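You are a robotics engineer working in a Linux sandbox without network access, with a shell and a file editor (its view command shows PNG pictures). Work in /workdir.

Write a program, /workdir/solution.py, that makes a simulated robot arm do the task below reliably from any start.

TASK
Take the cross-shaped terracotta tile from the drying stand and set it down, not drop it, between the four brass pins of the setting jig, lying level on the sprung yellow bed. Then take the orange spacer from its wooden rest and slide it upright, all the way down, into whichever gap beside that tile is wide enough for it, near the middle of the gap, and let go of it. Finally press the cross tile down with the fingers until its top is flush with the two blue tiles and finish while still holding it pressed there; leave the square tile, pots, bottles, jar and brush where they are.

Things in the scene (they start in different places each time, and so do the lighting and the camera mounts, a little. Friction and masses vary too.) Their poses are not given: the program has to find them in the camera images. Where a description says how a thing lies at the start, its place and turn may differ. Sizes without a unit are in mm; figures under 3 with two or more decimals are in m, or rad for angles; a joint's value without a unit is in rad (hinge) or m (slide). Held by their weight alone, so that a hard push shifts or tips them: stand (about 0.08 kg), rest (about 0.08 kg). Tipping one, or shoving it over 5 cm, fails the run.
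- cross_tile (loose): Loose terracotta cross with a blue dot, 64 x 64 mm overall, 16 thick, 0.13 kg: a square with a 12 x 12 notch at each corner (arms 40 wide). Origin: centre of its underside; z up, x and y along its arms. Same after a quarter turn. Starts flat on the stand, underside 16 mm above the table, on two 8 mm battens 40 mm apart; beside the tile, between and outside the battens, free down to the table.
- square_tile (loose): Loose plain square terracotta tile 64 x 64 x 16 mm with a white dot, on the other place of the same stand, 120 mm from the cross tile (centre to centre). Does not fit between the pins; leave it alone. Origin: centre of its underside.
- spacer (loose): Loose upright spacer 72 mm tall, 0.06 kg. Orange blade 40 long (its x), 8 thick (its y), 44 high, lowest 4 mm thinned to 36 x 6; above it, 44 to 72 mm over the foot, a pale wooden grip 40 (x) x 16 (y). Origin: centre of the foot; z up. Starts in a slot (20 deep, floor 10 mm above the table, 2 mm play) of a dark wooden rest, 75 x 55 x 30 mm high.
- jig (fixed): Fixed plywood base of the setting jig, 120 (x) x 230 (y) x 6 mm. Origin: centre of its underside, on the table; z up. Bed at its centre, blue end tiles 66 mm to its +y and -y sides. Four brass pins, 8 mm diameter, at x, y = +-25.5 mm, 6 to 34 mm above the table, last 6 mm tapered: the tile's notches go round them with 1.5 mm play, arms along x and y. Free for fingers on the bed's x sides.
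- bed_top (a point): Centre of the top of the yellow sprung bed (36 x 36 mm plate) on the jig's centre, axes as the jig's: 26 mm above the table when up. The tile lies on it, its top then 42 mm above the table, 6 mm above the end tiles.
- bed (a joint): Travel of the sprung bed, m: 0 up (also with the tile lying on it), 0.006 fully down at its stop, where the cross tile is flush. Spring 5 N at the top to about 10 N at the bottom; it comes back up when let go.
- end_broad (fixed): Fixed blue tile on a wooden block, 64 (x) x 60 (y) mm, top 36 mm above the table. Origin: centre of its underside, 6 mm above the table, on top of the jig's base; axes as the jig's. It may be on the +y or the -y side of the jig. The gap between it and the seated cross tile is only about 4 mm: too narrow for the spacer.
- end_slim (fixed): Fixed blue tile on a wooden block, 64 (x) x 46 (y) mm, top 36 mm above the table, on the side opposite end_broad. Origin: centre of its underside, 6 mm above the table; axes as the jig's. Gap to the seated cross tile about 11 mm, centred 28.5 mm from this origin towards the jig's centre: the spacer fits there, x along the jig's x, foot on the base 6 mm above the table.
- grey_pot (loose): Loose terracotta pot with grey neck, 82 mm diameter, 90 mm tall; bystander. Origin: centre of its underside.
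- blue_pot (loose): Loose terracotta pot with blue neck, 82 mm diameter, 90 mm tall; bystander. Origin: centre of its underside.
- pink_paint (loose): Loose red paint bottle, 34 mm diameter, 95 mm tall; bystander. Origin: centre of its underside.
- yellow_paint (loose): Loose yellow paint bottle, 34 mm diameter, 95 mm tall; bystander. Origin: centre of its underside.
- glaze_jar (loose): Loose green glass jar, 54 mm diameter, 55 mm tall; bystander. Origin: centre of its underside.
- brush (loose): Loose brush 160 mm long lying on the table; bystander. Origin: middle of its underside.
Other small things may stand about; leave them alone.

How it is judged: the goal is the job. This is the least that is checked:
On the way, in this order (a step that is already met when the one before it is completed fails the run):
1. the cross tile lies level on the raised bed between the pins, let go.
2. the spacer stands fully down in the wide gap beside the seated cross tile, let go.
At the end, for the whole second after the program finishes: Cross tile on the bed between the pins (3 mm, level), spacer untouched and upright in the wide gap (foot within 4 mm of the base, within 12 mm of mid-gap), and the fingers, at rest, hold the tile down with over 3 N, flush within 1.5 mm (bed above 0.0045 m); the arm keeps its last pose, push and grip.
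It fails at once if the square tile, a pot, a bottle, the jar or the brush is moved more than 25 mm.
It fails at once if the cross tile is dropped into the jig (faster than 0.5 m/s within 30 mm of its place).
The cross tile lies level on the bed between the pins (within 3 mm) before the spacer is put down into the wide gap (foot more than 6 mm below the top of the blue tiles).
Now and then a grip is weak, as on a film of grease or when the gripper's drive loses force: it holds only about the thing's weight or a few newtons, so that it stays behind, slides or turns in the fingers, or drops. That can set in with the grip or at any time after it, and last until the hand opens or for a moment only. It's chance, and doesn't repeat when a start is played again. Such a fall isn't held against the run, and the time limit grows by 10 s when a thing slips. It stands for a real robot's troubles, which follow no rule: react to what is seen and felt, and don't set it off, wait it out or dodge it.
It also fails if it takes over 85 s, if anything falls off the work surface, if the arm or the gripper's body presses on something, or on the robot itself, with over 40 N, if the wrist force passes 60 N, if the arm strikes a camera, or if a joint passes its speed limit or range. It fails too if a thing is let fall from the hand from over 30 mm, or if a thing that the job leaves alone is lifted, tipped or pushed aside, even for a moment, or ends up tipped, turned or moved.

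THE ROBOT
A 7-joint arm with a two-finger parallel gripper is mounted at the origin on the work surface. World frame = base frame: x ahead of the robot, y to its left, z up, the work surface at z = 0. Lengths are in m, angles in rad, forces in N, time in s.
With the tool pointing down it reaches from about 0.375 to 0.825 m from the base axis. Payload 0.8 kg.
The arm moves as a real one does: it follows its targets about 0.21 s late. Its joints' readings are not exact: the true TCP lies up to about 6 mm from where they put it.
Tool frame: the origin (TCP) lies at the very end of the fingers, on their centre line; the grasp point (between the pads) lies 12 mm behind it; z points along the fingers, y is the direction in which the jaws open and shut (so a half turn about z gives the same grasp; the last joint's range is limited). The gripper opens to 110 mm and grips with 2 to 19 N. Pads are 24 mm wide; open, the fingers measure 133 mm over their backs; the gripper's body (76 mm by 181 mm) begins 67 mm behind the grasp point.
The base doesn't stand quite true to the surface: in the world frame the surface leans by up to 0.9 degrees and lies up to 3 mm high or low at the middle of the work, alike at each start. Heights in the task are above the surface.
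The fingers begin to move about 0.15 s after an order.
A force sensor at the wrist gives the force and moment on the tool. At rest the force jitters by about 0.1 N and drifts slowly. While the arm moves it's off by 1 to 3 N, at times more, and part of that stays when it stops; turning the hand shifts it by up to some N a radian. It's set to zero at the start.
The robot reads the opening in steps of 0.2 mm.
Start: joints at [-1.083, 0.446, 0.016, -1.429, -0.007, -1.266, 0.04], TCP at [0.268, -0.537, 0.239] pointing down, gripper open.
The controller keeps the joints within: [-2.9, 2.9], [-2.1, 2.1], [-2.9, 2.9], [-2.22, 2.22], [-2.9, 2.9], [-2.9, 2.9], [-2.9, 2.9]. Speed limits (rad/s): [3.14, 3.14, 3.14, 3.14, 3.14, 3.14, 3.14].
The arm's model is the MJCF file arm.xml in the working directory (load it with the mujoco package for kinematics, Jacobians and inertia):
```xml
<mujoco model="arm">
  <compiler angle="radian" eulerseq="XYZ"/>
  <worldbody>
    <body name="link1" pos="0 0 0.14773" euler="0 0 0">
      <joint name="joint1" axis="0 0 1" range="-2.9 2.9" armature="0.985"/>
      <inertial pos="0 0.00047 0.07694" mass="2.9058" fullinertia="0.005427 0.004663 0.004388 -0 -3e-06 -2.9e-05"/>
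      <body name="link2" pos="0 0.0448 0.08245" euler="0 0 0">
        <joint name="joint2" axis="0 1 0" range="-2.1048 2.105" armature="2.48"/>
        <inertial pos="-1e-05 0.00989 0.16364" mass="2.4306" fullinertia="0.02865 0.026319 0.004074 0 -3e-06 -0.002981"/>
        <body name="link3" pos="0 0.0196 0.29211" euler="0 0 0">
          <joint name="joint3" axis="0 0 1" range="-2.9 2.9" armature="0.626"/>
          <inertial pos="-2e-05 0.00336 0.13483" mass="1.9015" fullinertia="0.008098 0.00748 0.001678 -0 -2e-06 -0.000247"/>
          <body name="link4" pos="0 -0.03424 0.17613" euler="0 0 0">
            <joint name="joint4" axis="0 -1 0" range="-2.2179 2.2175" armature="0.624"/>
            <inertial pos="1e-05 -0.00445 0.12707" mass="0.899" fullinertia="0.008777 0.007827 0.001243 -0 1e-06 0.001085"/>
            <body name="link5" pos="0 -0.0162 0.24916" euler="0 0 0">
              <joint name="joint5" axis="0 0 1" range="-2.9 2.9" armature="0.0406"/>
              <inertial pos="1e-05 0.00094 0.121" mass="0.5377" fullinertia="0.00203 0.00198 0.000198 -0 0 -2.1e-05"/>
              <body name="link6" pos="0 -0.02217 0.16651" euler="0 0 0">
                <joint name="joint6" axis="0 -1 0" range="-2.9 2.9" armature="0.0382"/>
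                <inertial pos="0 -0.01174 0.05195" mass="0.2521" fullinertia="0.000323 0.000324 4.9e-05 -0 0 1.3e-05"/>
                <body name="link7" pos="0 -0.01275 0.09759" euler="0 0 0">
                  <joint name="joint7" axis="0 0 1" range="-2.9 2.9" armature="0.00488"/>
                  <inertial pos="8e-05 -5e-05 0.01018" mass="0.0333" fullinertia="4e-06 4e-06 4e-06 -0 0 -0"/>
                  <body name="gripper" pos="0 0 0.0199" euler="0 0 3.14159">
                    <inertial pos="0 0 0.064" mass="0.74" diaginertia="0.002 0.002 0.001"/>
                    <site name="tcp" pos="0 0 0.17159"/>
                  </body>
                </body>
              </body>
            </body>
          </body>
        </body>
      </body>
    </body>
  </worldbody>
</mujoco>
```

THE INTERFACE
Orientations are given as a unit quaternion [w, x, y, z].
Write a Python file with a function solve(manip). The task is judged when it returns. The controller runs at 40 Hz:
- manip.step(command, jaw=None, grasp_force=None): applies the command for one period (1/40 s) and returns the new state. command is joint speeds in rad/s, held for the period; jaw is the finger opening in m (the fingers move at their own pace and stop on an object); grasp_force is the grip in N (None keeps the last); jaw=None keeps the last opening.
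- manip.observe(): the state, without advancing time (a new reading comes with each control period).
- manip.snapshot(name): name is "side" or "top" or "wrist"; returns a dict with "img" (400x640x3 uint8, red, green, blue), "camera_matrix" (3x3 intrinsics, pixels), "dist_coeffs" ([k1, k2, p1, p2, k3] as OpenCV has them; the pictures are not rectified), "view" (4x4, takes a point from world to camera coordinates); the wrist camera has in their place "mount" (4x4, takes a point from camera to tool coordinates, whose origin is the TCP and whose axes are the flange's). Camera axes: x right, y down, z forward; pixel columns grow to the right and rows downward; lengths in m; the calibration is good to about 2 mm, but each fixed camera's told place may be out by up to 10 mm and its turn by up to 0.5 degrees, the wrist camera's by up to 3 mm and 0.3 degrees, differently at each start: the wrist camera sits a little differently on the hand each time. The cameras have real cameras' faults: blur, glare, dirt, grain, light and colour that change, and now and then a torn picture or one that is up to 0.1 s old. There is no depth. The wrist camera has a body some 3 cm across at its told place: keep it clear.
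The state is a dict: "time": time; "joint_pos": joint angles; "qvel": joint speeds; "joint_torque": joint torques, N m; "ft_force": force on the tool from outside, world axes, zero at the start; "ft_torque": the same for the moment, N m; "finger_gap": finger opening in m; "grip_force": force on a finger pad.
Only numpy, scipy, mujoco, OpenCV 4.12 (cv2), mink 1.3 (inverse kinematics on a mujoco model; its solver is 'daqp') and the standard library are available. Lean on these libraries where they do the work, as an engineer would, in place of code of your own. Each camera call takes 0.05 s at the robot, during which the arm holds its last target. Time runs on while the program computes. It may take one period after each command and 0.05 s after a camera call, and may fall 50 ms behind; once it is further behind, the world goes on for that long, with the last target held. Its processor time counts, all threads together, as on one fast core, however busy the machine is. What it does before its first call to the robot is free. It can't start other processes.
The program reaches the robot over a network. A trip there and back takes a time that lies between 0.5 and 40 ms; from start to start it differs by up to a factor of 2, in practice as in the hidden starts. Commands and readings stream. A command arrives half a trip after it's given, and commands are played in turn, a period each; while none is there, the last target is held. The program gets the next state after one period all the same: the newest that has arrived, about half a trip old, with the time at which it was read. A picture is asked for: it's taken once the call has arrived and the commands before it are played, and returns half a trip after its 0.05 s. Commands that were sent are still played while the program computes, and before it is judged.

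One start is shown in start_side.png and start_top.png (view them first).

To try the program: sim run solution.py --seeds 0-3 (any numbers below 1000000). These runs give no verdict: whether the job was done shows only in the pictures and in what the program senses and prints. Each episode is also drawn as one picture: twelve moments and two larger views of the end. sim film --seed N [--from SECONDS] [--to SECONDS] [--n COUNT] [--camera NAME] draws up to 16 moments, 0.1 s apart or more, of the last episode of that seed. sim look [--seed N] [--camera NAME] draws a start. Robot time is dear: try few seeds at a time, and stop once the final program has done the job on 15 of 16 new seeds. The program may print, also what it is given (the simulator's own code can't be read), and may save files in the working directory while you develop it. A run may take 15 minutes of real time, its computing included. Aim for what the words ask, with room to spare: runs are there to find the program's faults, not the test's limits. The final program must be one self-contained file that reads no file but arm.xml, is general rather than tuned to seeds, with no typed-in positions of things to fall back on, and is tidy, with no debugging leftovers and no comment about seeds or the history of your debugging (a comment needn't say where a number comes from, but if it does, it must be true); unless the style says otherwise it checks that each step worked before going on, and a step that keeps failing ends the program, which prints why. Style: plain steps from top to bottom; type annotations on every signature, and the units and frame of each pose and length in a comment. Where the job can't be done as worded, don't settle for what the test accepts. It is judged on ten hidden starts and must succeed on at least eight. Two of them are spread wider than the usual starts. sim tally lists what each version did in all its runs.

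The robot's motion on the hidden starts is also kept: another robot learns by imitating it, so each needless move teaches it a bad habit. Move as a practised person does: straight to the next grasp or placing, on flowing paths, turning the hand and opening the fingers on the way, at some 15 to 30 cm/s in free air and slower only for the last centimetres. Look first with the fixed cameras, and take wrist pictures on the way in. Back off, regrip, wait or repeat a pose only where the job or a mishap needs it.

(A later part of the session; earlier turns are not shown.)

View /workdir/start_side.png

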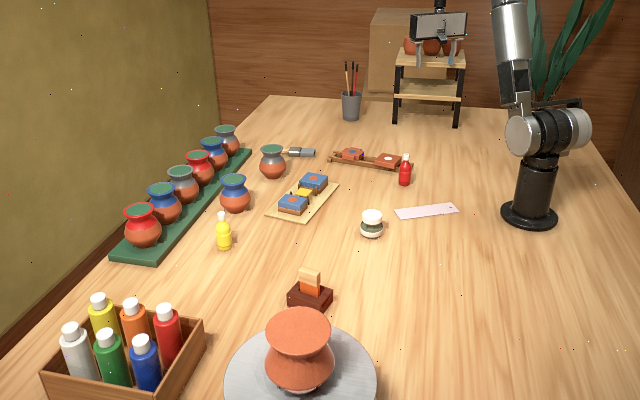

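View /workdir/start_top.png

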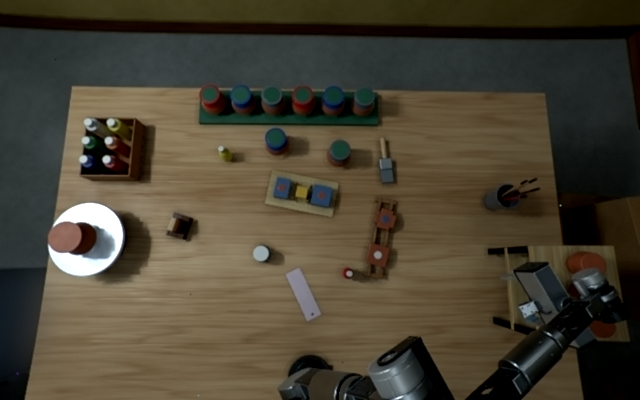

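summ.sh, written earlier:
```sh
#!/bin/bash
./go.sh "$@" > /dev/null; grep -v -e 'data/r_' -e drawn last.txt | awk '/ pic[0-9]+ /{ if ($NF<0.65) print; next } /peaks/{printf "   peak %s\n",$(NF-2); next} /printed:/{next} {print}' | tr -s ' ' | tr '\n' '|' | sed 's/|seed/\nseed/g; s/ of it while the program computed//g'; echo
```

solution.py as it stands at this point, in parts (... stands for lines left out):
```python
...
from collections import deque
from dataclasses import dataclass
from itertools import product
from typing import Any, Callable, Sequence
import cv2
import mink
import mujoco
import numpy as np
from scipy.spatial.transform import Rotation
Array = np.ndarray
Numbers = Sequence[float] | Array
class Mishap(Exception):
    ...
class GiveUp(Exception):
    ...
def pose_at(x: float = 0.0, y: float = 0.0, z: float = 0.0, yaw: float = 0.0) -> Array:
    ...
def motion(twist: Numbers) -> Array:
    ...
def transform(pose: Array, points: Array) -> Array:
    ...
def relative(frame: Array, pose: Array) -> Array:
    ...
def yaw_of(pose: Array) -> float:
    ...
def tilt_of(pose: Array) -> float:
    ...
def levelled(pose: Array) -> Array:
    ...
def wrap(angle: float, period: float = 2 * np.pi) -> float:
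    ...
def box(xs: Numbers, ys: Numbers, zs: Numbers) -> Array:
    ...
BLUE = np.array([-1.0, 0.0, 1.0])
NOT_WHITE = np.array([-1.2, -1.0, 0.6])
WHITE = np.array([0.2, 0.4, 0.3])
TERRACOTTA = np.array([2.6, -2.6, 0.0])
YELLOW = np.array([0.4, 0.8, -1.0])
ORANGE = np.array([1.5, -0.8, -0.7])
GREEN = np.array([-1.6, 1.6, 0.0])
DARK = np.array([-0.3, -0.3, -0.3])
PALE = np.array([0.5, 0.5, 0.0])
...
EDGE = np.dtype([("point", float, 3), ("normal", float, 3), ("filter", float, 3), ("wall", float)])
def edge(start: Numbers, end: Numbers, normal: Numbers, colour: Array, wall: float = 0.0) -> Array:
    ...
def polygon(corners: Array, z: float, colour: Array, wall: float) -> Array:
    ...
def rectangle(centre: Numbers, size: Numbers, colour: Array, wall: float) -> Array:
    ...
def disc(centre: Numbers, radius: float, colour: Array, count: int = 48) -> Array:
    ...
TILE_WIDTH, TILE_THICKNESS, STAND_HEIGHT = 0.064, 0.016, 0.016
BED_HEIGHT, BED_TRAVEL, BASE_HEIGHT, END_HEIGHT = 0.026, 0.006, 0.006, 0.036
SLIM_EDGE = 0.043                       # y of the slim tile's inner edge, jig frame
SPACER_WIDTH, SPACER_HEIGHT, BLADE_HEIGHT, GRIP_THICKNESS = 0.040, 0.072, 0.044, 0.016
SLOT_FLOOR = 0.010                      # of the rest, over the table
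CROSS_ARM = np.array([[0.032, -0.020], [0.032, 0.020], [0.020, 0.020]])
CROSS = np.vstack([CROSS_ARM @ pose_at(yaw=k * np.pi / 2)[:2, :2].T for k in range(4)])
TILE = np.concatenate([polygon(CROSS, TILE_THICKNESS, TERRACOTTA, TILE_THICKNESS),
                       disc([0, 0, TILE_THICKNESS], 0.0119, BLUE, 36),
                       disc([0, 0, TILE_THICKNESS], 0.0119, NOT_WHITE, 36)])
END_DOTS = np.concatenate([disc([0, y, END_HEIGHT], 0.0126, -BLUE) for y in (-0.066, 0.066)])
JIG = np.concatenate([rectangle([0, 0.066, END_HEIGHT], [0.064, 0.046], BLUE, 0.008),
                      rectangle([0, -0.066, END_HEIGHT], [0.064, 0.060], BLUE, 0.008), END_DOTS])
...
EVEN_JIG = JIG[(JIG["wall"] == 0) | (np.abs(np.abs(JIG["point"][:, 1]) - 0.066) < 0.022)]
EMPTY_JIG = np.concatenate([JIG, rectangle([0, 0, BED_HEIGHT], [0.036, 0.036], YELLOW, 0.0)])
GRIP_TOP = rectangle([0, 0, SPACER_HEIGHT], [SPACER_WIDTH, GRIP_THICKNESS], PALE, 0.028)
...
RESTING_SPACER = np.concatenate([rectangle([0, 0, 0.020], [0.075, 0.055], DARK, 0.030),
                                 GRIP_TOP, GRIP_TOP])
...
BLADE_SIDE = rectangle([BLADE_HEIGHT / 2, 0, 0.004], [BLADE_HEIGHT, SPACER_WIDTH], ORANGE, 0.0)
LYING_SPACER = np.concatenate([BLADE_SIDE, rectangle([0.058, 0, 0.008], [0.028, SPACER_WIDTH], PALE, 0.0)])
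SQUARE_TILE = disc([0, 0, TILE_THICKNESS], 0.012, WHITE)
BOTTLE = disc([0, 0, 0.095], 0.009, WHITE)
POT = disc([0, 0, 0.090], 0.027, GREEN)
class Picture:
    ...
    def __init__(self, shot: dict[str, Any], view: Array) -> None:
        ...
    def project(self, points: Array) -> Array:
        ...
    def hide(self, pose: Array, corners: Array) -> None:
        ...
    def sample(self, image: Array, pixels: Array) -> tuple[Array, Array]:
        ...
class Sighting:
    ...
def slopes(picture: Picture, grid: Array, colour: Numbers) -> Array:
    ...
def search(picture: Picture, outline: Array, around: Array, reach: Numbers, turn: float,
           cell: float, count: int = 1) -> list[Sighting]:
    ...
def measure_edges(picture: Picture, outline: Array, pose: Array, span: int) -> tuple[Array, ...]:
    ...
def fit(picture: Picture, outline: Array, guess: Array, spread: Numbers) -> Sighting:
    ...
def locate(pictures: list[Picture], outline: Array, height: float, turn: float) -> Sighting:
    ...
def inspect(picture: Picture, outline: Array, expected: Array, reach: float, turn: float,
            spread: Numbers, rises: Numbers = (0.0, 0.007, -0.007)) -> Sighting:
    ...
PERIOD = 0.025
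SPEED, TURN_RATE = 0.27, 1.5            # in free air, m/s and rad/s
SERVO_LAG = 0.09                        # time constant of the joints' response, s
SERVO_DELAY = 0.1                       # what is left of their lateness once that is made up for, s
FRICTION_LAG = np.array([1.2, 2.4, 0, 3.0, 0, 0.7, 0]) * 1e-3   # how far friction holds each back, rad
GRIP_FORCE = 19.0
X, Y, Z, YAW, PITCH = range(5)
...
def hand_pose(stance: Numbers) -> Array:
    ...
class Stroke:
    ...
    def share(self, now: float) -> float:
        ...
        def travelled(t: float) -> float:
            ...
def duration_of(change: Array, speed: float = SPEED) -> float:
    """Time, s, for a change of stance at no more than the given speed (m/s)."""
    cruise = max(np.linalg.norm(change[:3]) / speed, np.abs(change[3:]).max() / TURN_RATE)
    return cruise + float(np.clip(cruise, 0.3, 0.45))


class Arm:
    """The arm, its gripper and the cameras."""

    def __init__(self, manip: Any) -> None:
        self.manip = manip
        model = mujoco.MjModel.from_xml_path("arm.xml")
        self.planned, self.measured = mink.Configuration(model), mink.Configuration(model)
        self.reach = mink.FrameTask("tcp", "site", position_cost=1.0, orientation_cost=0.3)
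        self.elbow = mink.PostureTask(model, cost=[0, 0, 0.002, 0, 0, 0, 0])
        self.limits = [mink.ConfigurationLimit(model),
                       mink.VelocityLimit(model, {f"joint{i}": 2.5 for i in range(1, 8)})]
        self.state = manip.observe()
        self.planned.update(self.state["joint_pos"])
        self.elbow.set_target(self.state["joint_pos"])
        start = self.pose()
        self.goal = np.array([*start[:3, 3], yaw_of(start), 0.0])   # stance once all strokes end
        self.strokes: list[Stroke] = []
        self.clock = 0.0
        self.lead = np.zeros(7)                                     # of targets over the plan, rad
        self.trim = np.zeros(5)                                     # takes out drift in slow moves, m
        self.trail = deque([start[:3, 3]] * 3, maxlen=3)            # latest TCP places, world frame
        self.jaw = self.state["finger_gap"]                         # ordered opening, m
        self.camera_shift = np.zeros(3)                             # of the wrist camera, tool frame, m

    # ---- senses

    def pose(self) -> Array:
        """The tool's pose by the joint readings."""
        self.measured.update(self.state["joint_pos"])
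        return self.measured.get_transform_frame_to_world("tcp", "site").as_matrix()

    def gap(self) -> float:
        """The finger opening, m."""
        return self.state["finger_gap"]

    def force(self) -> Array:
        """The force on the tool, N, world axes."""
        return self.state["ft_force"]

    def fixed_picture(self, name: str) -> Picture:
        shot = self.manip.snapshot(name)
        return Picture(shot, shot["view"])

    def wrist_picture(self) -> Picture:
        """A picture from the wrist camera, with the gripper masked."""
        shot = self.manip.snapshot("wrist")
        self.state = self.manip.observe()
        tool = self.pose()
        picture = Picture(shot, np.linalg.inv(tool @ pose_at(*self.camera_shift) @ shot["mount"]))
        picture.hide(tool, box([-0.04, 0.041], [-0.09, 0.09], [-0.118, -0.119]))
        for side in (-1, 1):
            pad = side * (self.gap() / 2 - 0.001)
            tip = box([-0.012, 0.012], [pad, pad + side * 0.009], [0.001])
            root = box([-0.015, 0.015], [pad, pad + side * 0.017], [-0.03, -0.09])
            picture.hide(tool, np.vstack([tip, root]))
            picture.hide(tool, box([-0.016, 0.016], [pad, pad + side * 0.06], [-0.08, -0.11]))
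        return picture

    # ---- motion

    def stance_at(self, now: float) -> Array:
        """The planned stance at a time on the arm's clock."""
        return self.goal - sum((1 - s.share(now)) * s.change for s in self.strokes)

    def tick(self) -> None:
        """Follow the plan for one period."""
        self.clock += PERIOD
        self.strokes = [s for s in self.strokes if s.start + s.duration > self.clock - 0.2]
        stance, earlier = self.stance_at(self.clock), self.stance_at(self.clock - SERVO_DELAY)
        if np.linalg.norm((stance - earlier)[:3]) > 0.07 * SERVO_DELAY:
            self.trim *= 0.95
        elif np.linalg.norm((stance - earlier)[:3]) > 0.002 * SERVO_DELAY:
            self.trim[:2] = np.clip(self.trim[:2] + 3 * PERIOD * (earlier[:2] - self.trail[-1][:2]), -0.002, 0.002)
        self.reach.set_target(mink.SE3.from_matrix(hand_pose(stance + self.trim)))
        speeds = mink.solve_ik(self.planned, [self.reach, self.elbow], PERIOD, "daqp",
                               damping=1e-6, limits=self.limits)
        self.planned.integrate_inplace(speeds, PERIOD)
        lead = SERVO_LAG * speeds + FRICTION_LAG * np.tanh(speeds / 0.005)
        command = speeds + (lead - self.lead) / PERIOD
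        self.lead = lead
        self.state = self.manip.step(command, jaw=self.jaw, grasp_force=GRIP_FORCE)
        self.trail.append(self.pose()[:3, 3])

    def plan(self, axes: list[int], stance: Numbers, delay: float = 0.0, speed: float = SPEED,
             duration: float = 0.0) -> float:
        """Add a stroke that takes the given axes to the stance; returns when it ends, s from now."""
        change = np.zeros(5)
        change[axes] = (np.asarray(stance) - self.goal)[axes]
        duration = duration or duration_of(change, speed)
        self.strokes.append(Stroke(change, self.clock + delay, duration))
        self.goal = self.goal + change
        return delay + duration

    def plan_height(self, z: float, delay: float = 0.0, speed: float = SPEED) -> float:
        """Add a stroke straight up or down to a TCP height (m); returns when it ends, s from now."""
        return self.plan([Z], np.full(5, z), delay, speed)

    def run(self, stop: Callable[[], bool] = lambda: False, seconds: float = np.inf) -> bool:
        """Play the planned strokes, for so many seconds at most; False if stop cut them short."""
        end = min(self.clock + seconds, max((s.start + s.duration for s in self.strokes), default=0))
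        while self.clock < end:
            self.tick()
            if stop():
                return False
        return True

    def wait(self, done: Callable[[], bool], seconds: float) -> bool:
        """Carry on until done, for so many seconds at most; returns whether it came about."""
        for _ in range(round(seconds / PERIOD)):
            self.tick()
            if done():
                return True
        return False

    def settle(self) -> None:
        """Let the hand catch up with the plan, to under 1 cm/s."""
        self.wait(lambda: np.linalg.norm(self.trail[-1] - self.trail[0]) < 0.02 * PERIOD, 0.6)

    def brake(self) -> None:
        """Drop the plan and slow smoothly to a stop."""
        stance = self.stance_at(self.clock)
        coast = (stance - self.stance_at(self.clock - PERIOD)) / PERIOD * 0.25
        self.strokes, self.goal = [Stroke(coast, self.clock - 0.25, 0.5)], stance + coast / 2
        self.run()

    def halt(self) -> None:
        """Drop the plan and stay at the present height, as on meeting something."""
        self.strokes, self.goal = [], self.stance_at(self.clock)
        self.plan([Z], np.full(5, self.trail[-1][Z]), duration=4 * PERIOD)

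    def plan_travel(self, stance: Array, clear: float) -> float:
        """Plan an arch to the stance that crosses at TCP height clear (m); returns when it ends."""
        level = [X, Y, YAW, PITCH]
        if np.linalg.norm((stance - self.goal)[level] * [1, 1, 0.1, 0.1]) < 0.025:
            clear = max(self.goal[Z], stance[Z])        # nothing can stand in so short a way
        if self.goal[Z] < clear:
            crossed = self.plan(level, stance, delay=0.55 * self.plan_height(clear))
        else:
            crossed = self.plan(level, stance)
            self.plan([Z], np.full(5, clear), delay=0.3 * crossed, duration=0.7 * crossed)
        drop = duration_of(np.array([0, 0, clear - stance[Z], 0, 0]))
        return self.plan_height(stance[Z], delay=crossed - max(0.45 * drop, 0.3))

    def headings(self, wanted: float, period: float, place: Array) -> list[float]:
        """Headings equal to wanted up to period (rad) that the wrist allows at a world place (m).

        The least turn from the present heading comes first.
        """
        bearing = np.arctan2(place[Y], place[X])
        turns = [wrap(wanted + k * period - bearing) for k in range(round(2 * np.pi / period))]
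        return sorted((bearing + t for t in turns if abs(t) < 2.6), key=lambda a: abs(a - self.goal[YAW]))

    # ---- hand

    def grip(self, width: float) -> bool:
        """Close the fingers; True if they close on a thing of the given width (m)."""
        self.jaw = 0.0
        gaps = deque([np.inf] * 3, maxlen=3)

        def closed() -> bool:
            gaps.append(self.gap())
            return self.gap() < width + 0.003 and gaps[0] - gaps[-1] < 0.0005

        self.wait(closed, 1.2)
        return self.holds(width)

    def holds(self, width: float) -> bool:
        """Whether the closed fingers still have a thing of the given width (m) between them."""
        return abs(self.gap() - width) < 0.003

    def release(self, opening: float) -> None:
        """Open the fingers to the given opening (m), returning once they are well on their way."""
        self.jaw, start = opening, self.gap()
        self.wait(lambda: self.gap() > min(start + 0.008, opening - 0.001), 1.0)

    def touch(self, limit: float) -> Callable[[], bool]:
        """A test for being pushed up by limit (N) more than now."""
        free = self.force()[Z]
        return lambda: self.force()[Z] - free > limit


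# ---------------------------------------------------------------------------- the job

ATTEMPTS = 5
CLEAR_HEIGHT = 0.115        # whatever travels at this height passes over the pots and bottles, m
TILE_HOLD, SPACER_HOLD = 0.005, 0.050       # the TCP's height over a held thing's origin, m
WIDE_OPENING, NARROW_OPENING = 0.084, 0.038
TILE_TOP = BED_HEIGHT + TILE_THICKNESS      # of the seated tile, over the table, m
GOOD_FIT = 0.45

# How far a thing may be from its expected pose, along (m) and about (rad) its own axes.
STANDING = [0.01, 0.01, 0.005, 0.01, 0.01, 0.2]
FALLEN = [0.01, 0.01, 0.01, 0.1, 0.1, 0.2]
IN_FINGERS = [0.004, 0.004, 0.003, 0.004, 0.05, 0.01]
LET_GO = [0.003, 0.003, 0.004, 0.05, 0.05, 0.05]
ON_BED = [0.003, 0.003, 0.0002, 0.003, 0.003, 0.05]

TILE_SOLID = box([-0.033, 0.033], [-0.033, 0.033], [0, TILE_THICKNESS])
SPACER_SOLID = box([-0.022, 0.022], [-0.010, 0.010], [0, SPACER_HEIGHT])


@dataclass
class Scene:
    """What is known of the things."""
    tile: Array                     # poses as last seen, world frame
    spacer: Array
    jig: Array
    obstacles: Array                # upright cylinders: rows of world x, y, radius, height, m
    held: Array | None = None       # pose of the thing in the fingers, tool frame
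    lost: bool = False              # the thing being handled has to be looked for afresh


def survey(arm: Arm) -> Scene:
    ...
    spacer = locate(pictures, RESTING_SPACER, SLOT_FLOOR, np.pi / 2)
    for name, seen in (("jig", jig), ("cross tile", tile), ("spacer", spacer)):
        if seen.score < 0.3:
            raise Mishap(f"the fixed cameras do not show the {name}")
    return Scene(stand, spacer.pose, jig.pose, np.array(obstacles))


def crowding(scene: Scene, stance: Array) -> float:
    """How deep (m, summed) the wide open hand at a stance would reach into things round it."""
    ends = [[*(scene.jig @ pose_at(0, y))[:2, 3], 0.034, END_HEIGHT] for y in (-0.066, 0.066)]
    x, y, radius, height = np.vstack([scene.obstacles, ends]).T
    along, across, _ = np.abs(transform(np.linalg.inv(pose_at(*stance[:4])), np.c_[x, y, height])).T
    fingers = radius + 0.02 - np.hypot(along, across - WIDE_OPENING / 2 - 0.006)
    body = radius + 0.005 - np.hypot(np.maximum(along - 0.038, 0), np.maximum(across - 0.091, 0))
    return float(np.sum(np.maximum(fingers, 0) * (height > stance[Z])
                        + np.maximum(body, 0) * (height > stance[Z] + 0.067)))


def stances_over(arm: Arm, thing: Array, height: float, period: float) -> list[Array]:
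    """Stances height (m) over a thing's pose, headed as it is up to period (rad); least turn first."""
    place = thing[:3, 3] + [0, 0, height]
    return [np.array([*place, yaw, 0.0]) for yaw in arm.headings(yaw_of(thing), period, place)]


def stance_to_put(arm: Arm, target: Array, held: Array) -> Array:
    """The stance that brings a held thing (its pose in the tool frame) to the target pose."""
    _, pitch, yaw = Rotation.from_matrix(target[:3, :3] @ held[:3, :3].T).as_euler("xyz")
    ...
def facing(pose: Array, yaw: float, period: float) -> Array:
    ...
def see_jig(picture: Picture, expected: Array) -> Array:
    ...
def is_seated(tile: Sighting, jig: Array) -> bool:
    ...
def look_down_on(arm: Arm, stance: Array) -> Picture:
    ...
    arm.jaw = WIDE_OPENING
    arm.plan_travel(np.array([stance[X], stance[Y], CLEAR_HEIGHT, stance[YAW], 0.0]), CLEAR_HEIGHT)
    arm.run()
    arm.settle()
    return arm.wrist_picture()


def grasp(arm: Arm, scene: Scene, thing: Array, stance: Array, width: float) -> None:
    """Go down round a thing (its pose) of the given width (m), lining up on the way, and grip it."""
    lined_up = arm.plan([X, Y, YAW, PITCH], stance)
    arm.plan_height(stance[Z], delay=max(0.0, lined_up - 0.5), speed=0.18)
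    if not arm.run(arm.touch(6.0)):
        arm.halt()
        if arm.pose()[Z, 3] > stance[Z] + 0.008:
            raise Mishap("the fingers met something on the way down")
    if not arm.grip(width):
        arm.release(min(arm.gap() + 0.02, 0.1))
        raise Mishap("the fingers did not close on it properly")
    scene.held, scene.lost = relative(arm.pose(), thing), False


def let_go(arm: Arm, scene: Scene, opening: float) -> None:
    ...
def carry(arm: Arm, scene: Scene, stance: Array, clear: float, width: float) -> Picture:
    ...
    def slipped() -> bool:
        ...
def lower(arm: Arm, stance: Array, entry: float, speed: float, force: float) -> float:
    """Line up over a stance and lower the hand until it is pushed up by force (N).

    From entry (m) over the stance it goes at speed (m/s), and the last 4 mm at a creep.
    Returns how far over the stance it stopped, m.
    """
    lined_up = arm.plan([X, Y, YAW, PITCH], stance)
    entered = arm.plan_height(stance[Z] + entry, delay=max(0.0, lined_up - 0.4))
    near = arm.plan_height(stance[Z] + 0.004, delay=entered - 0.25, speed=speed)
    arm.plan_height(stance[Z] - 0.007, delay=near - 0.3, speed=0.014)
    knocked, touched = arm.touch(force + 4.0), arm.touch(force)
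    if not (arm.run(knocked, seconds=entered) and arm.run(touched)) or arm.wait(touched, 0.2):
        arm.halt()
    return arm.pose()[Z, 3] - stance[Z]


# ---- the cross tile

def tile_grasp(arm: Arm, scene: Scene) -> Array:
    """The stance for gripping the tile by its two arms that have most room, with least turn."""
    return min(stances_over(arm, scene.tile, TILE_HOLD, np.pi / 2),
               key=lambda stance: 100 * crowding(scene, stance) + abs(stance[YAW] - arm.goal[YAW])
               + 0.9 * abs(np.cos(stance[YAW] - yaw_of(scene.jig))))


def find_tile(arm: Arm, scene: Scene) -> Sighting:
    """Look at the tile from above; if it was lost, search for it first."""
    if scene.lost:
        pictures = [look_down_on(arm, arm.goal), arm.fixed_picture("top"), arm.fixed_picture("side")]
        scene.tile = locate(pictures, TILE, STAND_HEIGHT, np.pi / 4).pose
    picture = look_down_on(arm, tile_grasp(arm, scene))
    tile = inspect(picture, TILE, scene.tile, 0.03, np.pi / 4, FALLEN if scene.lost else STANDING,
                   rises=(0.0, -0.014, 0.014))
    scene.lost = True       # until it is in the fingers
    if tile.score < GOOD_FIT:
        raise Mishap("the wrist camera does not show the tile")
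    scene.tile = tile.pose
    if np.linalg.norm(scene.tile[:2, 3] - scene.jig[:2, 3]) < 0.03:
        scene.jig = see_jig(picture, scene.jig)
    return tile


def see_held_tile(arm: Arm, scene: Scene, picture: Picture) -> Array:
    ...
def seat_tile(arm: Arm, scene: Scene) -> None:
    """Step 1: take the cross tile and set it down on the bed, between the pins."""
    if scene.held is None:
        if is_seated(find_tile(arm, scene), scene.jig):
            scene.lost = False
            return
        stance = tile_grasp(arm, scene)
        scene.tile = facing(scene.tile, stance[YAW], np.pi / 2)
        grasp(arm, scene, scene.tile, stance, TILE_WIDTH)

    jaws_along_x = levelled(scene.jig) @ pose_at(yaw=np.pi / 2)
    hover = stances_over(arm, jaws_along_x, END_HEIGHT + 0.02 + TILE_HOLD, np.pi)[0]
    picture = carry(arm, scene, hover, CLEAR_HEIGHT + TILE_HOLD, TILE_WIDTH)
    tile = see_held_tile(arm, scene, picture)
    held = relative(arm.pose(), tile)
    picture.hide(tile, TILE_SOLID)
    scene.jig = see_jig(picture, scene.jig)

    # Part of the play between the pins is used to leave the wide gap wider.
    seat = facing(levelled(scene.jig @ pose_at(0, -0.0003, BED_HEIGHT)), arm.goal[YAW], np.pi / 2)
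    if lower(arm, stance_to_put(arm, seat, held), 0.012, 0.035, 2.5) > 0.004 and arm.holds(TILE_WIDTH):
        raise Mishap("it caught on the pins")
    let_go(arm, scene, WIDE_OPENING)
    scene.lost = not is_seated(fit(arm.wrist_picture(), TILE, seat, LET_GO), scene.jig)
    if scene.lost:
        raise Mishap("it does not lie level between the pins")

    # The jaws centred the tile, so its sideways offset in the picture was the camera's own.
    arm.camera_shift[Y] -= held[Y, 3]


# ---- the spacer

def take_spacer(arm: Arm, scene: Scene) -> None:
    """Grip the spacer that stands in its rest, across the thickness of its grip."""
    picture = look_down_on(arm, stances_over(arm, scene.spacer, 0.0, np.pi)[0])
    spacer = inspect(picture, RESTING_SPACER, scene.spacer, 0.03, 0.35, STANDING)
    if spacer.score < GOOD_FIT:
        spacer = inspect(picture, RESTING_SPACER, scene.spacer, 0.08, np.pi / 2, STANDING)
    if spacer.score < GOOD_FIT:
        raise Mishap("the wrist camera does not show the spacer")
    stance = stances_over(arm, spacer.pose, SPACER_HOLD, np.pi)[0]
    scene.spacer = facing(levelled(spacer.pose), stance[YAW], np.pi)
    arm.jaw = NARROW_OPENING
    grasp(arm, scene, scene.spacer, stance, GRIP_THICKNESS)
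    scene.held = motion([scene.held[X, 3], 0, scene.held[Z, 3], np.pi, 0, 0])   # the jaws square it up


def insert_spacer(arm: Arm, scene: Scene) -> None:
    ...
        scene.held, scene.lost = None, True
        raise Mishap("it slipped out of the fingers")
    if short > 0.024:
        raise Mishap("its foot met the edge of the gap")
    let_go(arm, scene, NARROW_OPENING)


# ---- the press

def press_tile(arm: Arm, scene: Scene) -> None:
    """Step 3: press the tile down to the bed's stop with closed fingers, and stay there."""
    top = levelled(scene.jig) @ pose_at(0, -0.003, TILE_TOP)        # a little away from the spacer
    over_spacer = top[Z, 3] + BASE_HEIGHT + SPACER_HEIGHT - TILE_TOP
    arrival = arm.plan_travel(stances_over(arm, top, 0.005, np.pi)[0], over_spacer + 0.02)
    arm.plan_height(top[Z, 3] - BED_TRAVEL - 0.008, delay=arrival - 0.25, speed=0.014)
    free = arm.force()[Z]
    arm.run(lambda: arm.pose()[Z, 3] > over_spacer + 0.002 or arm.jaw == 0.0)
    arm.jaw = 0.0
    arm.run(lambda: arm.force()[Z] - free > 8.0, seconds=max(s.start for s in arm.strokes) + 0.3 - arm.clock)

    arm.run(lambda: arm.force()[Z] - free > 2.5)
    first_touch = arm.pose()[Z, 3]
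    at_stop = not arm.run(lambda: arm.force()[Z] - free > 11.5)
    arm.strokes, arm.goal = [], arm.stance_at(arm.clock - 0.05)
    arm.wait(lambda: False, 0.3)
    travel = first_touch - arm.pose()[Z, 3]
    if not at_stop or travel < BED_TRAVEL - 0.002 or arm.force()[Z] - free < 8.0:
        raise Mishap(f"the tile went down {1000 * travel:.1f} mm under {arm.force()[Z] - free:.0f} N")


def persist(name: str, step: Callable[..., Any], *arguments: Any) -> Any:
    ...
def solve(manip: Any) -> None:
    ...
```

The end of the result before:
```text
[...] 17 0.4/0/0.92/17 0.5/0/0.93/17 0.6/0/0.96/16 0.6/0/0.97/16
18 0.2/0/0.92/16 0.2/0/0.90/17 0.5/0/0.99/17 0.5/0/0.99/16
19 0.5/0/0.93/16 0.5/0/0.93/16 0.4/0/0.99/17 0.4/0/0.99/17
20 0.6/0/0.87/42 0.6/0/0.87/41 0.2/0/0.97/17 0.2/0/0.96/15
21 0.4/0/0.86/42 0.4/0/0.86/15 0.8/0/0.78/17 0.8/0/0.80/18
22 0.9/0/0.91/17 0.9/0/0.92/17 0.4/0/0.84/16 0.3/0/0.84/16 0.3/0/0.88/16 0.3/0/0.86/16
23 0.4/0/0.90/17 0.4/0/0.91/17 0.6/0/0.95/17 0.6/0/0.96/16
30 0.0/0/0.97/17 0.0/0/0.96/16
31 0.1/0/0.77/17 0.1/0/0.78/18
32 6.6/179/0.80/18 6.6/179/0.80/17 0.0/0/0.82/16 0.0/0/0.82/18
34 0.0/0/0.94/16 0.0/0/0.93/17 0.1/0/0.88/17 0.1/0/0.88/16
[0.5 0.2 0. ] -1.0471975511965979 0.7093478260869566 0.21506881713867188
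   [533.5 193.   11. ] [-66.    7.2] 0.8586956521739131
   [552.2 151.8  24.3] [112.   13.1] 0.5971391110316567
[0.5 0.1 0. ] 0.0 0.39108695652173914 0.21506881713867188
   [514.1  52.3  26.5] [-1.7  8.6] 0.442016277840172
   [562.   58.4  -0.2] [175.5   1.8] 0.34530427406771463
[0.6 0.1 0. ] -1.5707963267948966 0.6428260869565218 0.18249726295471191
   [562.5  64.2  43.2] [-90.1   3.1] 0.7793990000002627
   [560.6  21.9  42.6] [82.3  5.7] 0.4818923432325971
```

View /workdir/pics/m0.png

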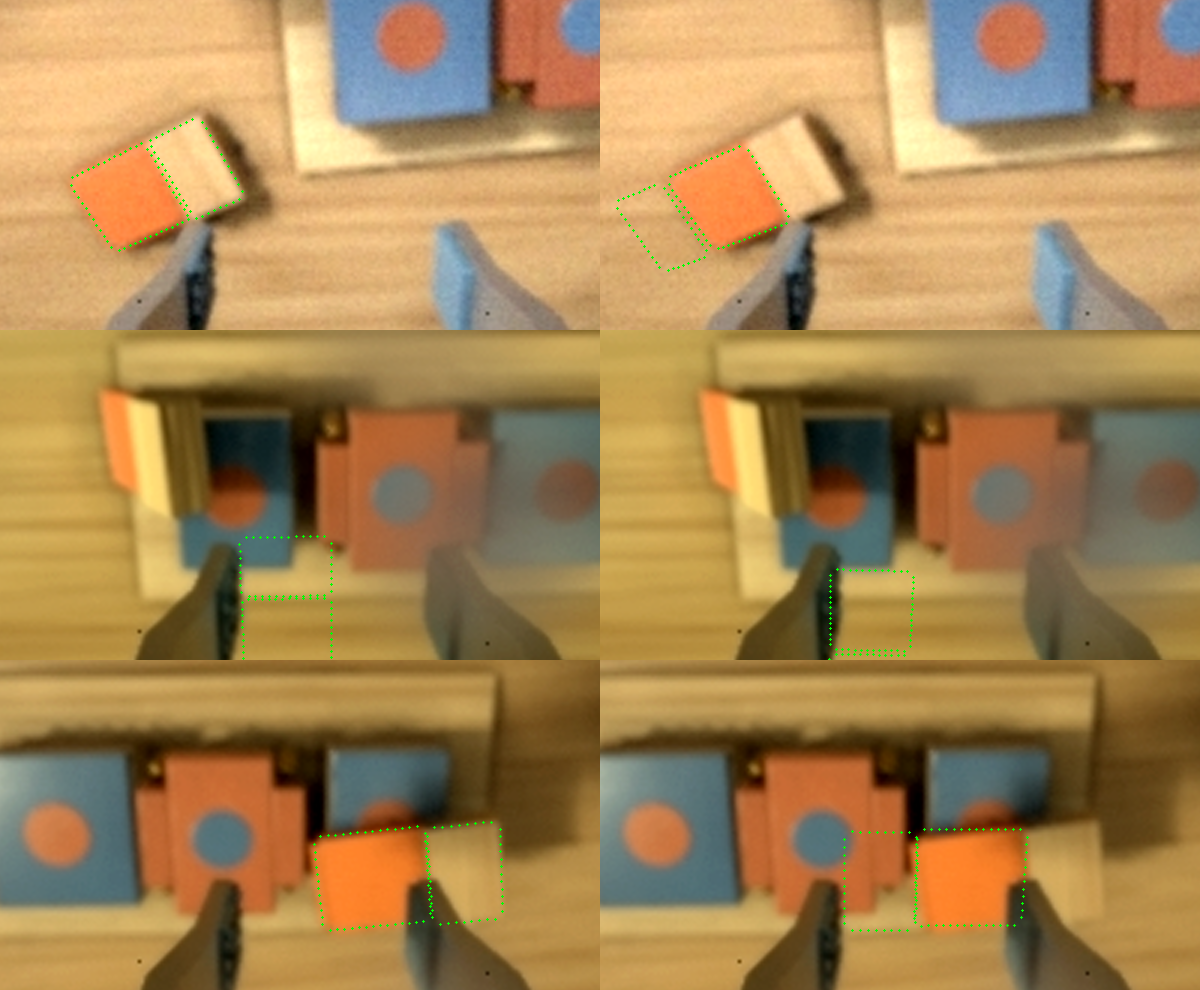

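```bash
cd /workdir; python - <<'E'
s=open('part_task.py').read()
def rep(a,b,new):
    global s
    i=s.index(a); j=s.index(b,i); s=s[:i]+new+s[j:]
rep('def crowding(','def stances_over(','''def crowding(scene: Scene, stance: Array) -> float:
    """How deep (m, summed) the wide open hand at a stance would reach into things round it."""
    ends = [[*(scene.jig @ pose_at(0, y))[:2, 3], 0.034, END_HEIGHT] for y in (-0.066, 0.066)]
    x, y, radius, height = np.vstack([scene.obstacles, ends]).T[:, :, None]
    hand = transform(hand_pose(stance), HAND_POINTS).T
    depth = (radius + 0.008 - np.hypot(hand[X] - x, hand[Y] - y)) * (hand[Z] < height + 0.01)
    return float(np.maximum(depth.max(axis=1), 0).sum())


def easiest(arm: Arm, scene: Scene, stances: list[Array]) -> Array:
    """Of several stances, the one that leaves the hand most room, and then needs least turn."""
    return min(stances, key=lambda stance: 100 * crowding(scene, stance) + abs(stance[YAW] - arm.goal[YAW]))


''')
s=s.replace('''SPACER_SOLID = box''','''# Fingertips, underside of the gripper's body, and wrist camera (tool frame, m).
HAND_POINTS = np.vstack([box([-0.012, 0.012], [-0.052, -0.042, 0.042, 0.052], [0]),
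                         box([-0.038, 0, 0.038], np.linspace(-0.09, 0.09, 7), [-0.079, -0.12]),
                         box([0.087], [-0.02, 0.01], [-0.137, -0.167])])
SPACER_SOLID = box''')
s=s.replace('''ON_BED = [''','''HANGING = [0.003, 0.002, 0.004, 0.004, 0.03, 0.004]
ON_BED = [''')
s=s.replace('''GOOD_FIT = 0.45
''','''GOOD_FIT = 0.5
SLANT = 0.72                # the hand's pitch for taking a fallen spacer, rad

# Takes a point from the spacer's own frame to the frame of LYING_SPACER.
LAID_DOWN = np.array([[0.0, 0, 1, 0], [1, 0, 0, 0], [0, 1, 0, 0], [0, 0, 0, 1]])
''')
s=s.replace('''looked for afresh
''','''looked for afresh
    nudge: float = 0.0              # felt correction of the gap's middle, along the jig's y, m
''')
s=s.replace('arm.plan_height(stance[Z] - 0.007, delay=near','arm.plan_height(stance[Z] - OVERRUN, delay=near').replace("GOOD_FIT = 0.5\n","GOOD_FIT = 0.5\nOVERRUN = 0.009             # how far beyond the expected contact the hand feels for it, m\n")
rep('def tile_grasp(','def find_tile(','''def tile_grasp(arm: Arm, scene: Scene) -> Array:
    """The stance for gripping the tile by the ends of two of its arms."""
    return easiest(arm, scene, stances_over(arm, scene.tile, TILE_HOLD, np.pi / 2))


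''')
s=s.replace('''    if scene.lost:
        pictures = [look_down_on(arm, arm.goal), arm.fixed_picture("top"), arm.fixed_picture("side")]
        scene.tile = locate(pictures, TILE, STAND_HEIGHT, np.pi / 4).pose
''','''    if scene.lost:
        scene.tile = locate(look_round(arm), TILE, STAND_HEIGHT, np.pi / 4).pose
''')
s=s.replace('''def grasp(arm''','''def look_round(arm: Arm) -> list[Picture]:
    """Pictures from all three cameras, with the hand raised where it is."""
    return [look_down_on(arm, arm.goal), arm.fixed_picture("top"), arm.fixed_picture("side")]


def grasp(arm''')
rep('def take_spacer(','# ---- the press','''def gap_floor(scene: Scene, tile_shift: float = 0.0) -> Array:
    """The spacer's pose in the wide gap, given how far the tile lies along the jig's y, m."""
    middle = (tile_shift + TILE_WIDTH / 2 + SLIM_EDGE) / 2 + scene.nudge
    return levelled(scene.jig @ pose_at(0, middle, END_HEIGHT)) @ pose_at(z=BASE_HEIGHT - END_HEIGHT)


def take_standing_spacer(arm: Arm, scene: Scene, spacer: Array) -> None:
    """Grip the spacer, standing at the given pose, across the thickness of its grip."""
    stance = stances_over(arm, spacer, SPACER_HOLD, np.pi)[0]
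    arm.jaw = NARROW_OPENING
    grasp(arm, scene, spacer, stance, GRIP_THICKNESS)
    scene.held = motion([scene.held[X, 3], 0, scene.held[Z, 3], np.pi, 0, 0])   # the jaws square it up


def take_spacer_from_rest(arm: Arm, scene: Scene) -> None:
    """Look at the rest from above and take the spacer out of it."""
    picture = look_down_on(arm, stances_over(arm, scene.spacer, 0.0, np.pi)[0])
    spacer = inspect(picture, RESTING_SPACER, scene.spacer, 0.03, 0.35, STANDING, rises=(0.0,))
    if spacer.score < GOOD_FIT:
        spacer = inspect(picture, RESTING_SPACER, scene.spacer, 0.08, np.pi / 2, STANDING)
    if spacer.score < GOOD_FIT or (scene.lost and fit(picture, GRIP_TOP, spacer.pose, ON_BED).score < 0.3):
        raise Mishap("the wrist camera does not show the spacer in its rest")
    scene.spacer = spacer.pose
    take_standing_spacer(arm, scene, spacer.pose)


def take_lying_spacer(arm: Arm, scene: Scene, rough: Array) -> None:
    """Grip a fallen spacer across its width, slanting so that the hand can then swing it upright.

    rough is the pose of its LYING_SPACER outline.
    """
    def stance_for(lying: Array) -> Array:
        place = transform(lying, np.array([0.052, 0, 0.004]))
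        yaw = (arm.headings(yaw_of(lying), 2 * np.pi, place) or arm.headings(yaw_of(lying), np.pi, place))[0]
        return np.array([*place, yaw, SLANT * np.cos(yaw - yaw_of(lying))])

    picture = look_down_on(arm, stance_for(rough))
    lying = inspect(picture, LYING_SPACER, rough, 0.04, 0.4, FALLEN, rises=(-0.008, 0.01, 0.028))
    if lying.score < 0.6:
        raise Mishap("the wrist camera does not show the fallen spacer")
    stance = stance_for(lying.pose)
    if crowding(scene, stance + [0, 0, 0.012, 0, 0]) > 0.015:
        raise GiveUp("the spacer fell where the hand has no room to take it")
    arm.jaw = SPACER_WIDTH + 0.022
    grasp(arm, scene, lying.pose, stance, SPACER_WIDTH)
    _, pitch, _ = Rotation.from_matrix(lying.pose[:3, :3]).as_euler("xyz")
    squared = pose_at(*lying.pose[:3, 3], yaw_of(lying.pose)) @ motion([0, 0, 0, 0, pitch, 0])
    scene.held = relative(arm.pose(), squared @ LAID_DOWN)
    scene.held[Y, 3] = 0.0


def recover_spacer(arm: Arm, scene: Scene) -> bool:
    """Take the spacer again after it got away; True if it turns out to stand in the gap already."""
    pictures = look_round(arm)
    lying = locate(pictures, LYING_SPACER, 0.015, np.pi)
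    if lying.score > 0.55:
        take_lying_spacer(arm, scene, lying.pose)
    elif np.linalg.norm(arm.goal[:2] - gap_floor(scene)[:2, 3]) < 0.03:
        scene.jig = see_jig(pictures[0], scene.jig)
        take_standing_spacer(arm, scene, gap_floor(scene))
        let_go(arm, scene, NARROW_OPENING)
        return True
    else:
        take_spacer_from_rest(arm, scene)
    return False


def see_hanging_spacer(arm: Arm, scene: Scene, picture: Picture) -> Array:
    """The pose (tool frame) of a spacer held across its width, by the free edges of its blade."""
    blade = BLADE_SIDE[BLADE_SIDE["point"][:, X] < 0.03]
    expected = arm.pose() @ scene.held @ LAID_DOWN.T
    seen = max((fit(picture, blade, expected @ pose_at(z=shift), HANGING) for shift in (0, -0.005, 0.005)),
               key=lambda seen: seen.score)
    return relative(arm.pose(), seen.pose @ LAID_DOWN) if seen.score > GOOD_FIT else scene.held


def insert_spacer(arm: Arm, scene: Scene) -> None:
    """Step 2: take the spacer and stand it in the wide gap."""
    if scene.lost:
        if recover_spacer(arm, scene):
            return
    elif scene.held is None:
        take_spacer_from_rest(arm, scene)
    slanting = abs(arm.goal[PITCH]) > SLANT / 2
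    width = SPACER_WIDTH if slanting else GRIP_THICKNESS

    over_gap = gap_floor(scene) @ pose_at(z=TILE_TOP + 0.024 - BASE_HEIGHT)
    hovers = [stance_to_put(arm, over_gap @ pose_at(yaw=turn), scene.held) for turn in (0, np.pi)]
    hover = easiest(arm, scene, [np.array([*h[:3], yaw, h[PITCH]])
                                 for h in hovers for yaw in arm.headings(h[YAW], 2 * np.pi, h)])
    picture = carry(arm, scene, hover, CLEAR_HEIGHT + SPACER_HOLD, width)
    held = see_hanging_spacer(arm, scene, picture) if slanting else scene.held
    picture.hide(arm.pose() @ held, SPACER_SOLID)
    scene.jig = see_jig(picture, scene.jig)
    tile = fit(picture, TILE, scene.jig @ pose_at(z=BED_HEIGHT), ON_BED)
    if not is_seated(tile, scene.jig):
        raise Mishap("the cross tile is not seen on the bed")

    floor = facing(gap_floor(scene, relative(scene.jig, tile.pose)[Y, 3]), yaw_of(arm.pose() @ held), np.pi)
    free = arm.force()
    short = lower(arm, stance_to_put(arm, floor, held), 0.044, 0.05, 3.5)
    if short > 0.024 and arm.holds(width):
        # The cross tile gives way and pushes the blade aside; the slim tile just stops it.
        scene.nudge += 0.0007 if (arm.force() - free) @ scene.jig[:3, Y] > 1.5 else -0.0007
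        raise Mishap("its foot met the edge of the gap")
    scene.lost = not arm.holds(width) or short < 0.002 - OVERRUN
    let_go(arm, scene, width + 0.022)
    if scene.lost:
        raise Mishap("it was not felt to reach the bottom of the gap")


''')
s=s.replace('stances_over(arm, top, 0.005, np.pi)[0], over_spacer + 0.02)','stances_over(arm, top, 0.005, np.pi / 2)[0],\n                              over_spacer + 0.02 + 0.03 * abs(arm.goal[PITCH]))')
open('part_task.py','w').write(s)
E
echo '{"width":0.016,"after":0.9}' > inj.json; ./summ.sh 30-33 inj.py
```

```text
seed 30: ran (21.63 s, 0.55 s)| peak 4.13,| on bed [ -73. -295. 17.3] False| short -0.1 [-0. 0.3 2.3]| on bed [ 0.6 -1.1 25.8] True| Inserting the spacer: it slipped out of the fingers| t=19.0 pic10 EVEN_JIG [640.7 -23.2 3.2] yaw -179.7 tilt 0.0 score 0.00| t=19.0 pic10 EVEN_JIG [632.7 -23.2 10.2] yaw -174.1 tilt 0.0 score 0.00| t=19.0 pic10 EVEN_JIG [634.7 -25.2 -3.8] yaw -174.1 tilt 0.0 score 0.00| t=19.0 pic10 JIG [640.7 -23.2 3.2] yaw -179.7 tilt 0.0 score 0.00| Inserting the spacer: the wrist camera does not show the jig| t=19.4 pic11 ? [615.2 -52.5 68.8] yaw 149.2 tilt 90.0 score 0.00| t=19.4 pic11 EVEN_JIG [640.7 -21.2 3.2] yaw -179.7 tilt 0.0 score 0.00| t=19.4 pic11 EVEN_JIG [638.7 -17.2 10.2] yaw -179.7 tilt 0.0 score 0.00| t=19.4 pic11 EVEN_JIG [640.7 -25.2 -3.8] yaw -177.8 tilt 0.0 score 0.00| t=19.4 pic11 JIG [640.7 -21.2 3.2] yaw -179.7 tilt 0.0 score 0.00| Inserting the spacer: the wrist camera does not show the jig| t=19.8 pic12 ? [615.9 -54.8 69.2] yaw -179.4 tilt 90.0 score 0.00| t=19.8 pic12 EVEN_JIG [640.7 -19.2 3.2] yaw -179.7 tilt 0.0 score 0.00| t=19.8 pic12 EVEN_JIG [632.2 -40.6 8. ] yaw -172.2 tilt 0.0 score 0.23| t=19.8 pic12 EVEN_JIG [640.7 -23.2 -3.8] yaw -177.8 tilt 0.0 score 0.00| t=19.8 pic12 JIG [635.2 -38.9 5.3] yaw -174.6 tilt 0.1 score 0.18| Inserting the spacer: the wrist camera does not show the jig| t=20.2 pic13 ? [615.3 -49.8 68.5] yaw 157.4 tilt 90.0 score 0.25|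 t=20.2 pic13 EVEN_JIG [640.7 -19.2 3.2] yaw -179.7 tilt 0.0 score 0.00| t=20.2 pic13 EVEN_JIG [640.7 -19.2 10.2] yaw 178.4 tilt 0.0 score 0.00| t=20.2 pic13 EVEN_JIG [640.7 -23.2 -3.8] yaw -177.8 tilt 0.0 score 0.00| t=20.2 pic13 JIG [640.7 -19.2 3.2] yaw -179.7 tilt 0.0 score 0.00| Inserting the spacer: the wrist camera does not show the jig| Stopped: Inserting the spacer failed 5 times| end [ 0.1 0. -0.7] min grip in carry 18.401253819465637
seed 31: ran (21.37 s, 0.47 s)| peak 17.01,| on bed [-141.8 -239.7 17. ] False| short -1.3 [-0.5 0. 1.5]| on bed [ 1.4 -0.1 24.8] True| t=9.8 pic5 RESTING_SPACER [588.8 310.3 16.5] yaw 29.3 tilt 0.0 score 0.60| Inserting the spacer: it slipped out of the fingers| on bed [ 1.6 0.3 26. ] True| short -2.4 [-1.2 0.2 5.7]| Done: the tile is held flush and the spacer stands in the wide gap.| end [-6.9 1.1 15.3] min grip in carry 2.557019591331482
seed 32: ran (22.69 s, 0.91 s)| peak 4.45,| on bed [-161.6 -421. 16.3] False| short -0.7 [-1.7 -0.1 3.7]| on bed [-1.5 0.3 25.9] True| Inserting the spacer: it slipped out of the fingers| Inserting the spacer: the fingers did not close on it properly| Inserting the spacer: the fingers did not close on it properly| Inserting the spacer: the fingers did not close on it properly| Inserting the spacer: the fingers did not close on it properly| Stopped: Inserting the spacer failed 5 times| end [-0.2 -0. -0.3] min grip in carry 18.92919033765793
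seed 33: ran (18.96 s, 0.87 s)| peak 3.0,| on bed [ -60.2 -431.2 15.4] False| short 0.8 [-1.5 -0.3 1.4]| on bed [ 1.2 0.4 28.2] True| Inserting the spacer: it slipped out of the fingers| t=14.5 pic9 LYING_SPACER [456. 238.6 12.7] yaw -89.1 tilt 6.2 score 0.51| t=14.5 pic9 LYING_SPACER [456.5 237.8 15.4] yaw -89.4 tilt 7.1 score 0.52| t=14.5 pic9 LYING_SPACER [455.2 237.6 16.7] yaw -88.4 tilt 5.3 score 0.51| Inserting the spacer: the wrist camera does not show the fallen spacer| t=15.6 pic13 LYING_SPACER [456. 239. 11.6] yaw -88.9 tilt 6.9 score 0.53| t=15.6 pic13 LYING_SPACER [456.3 238.1 14.2] yaw -88.9 tilt 7.5 score 0.53| t=15.6 pic13 LYING_SPACER [460.6 260.3 46.1] yaw -91.8 tilt 5.2 score 0.50| Inserting the spacer: the wrist camera does not show the fallen spacer| t=16.6 pic17 LYING_SPACER [455.9 239.1 11. ] yaw -88.9 tilt 6.7 score 0.53| t=16.6 pic17 LYING_SPACER [456.3 238.2 13.5] yaw -89.2 tilt 7.0 score 0.53| t=16.6 pic17 LYING_SPACER [460.7 260.9 47.2] yaw -92.2 tilt 7.9 score 0.49| Inserting the spacer: the wrist camera does not show the fallen spacer| t=17.6 pic21 LYING_SPACER [455.9 239. 11.6] yaw -89.0 tilt 6.5 score 0.54| t=17.6 pic21 LYING_SPACER [456.1 238.1 14. ] yaw -89.0 tilt 6.6 score 0.52| t=17.6 pic21 LYING_SPACER [460.5 260.9 45.9] yaw -92.0 tilt 6.2 score 0.45| Inserting the spacer: the wrist camera does not show the fallen spacer| Stopped: Inserting the spacer failed 5 times| end [-0.4 -0.1 -0.3] min grip in carry 18.905248939990997|4 run|
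```

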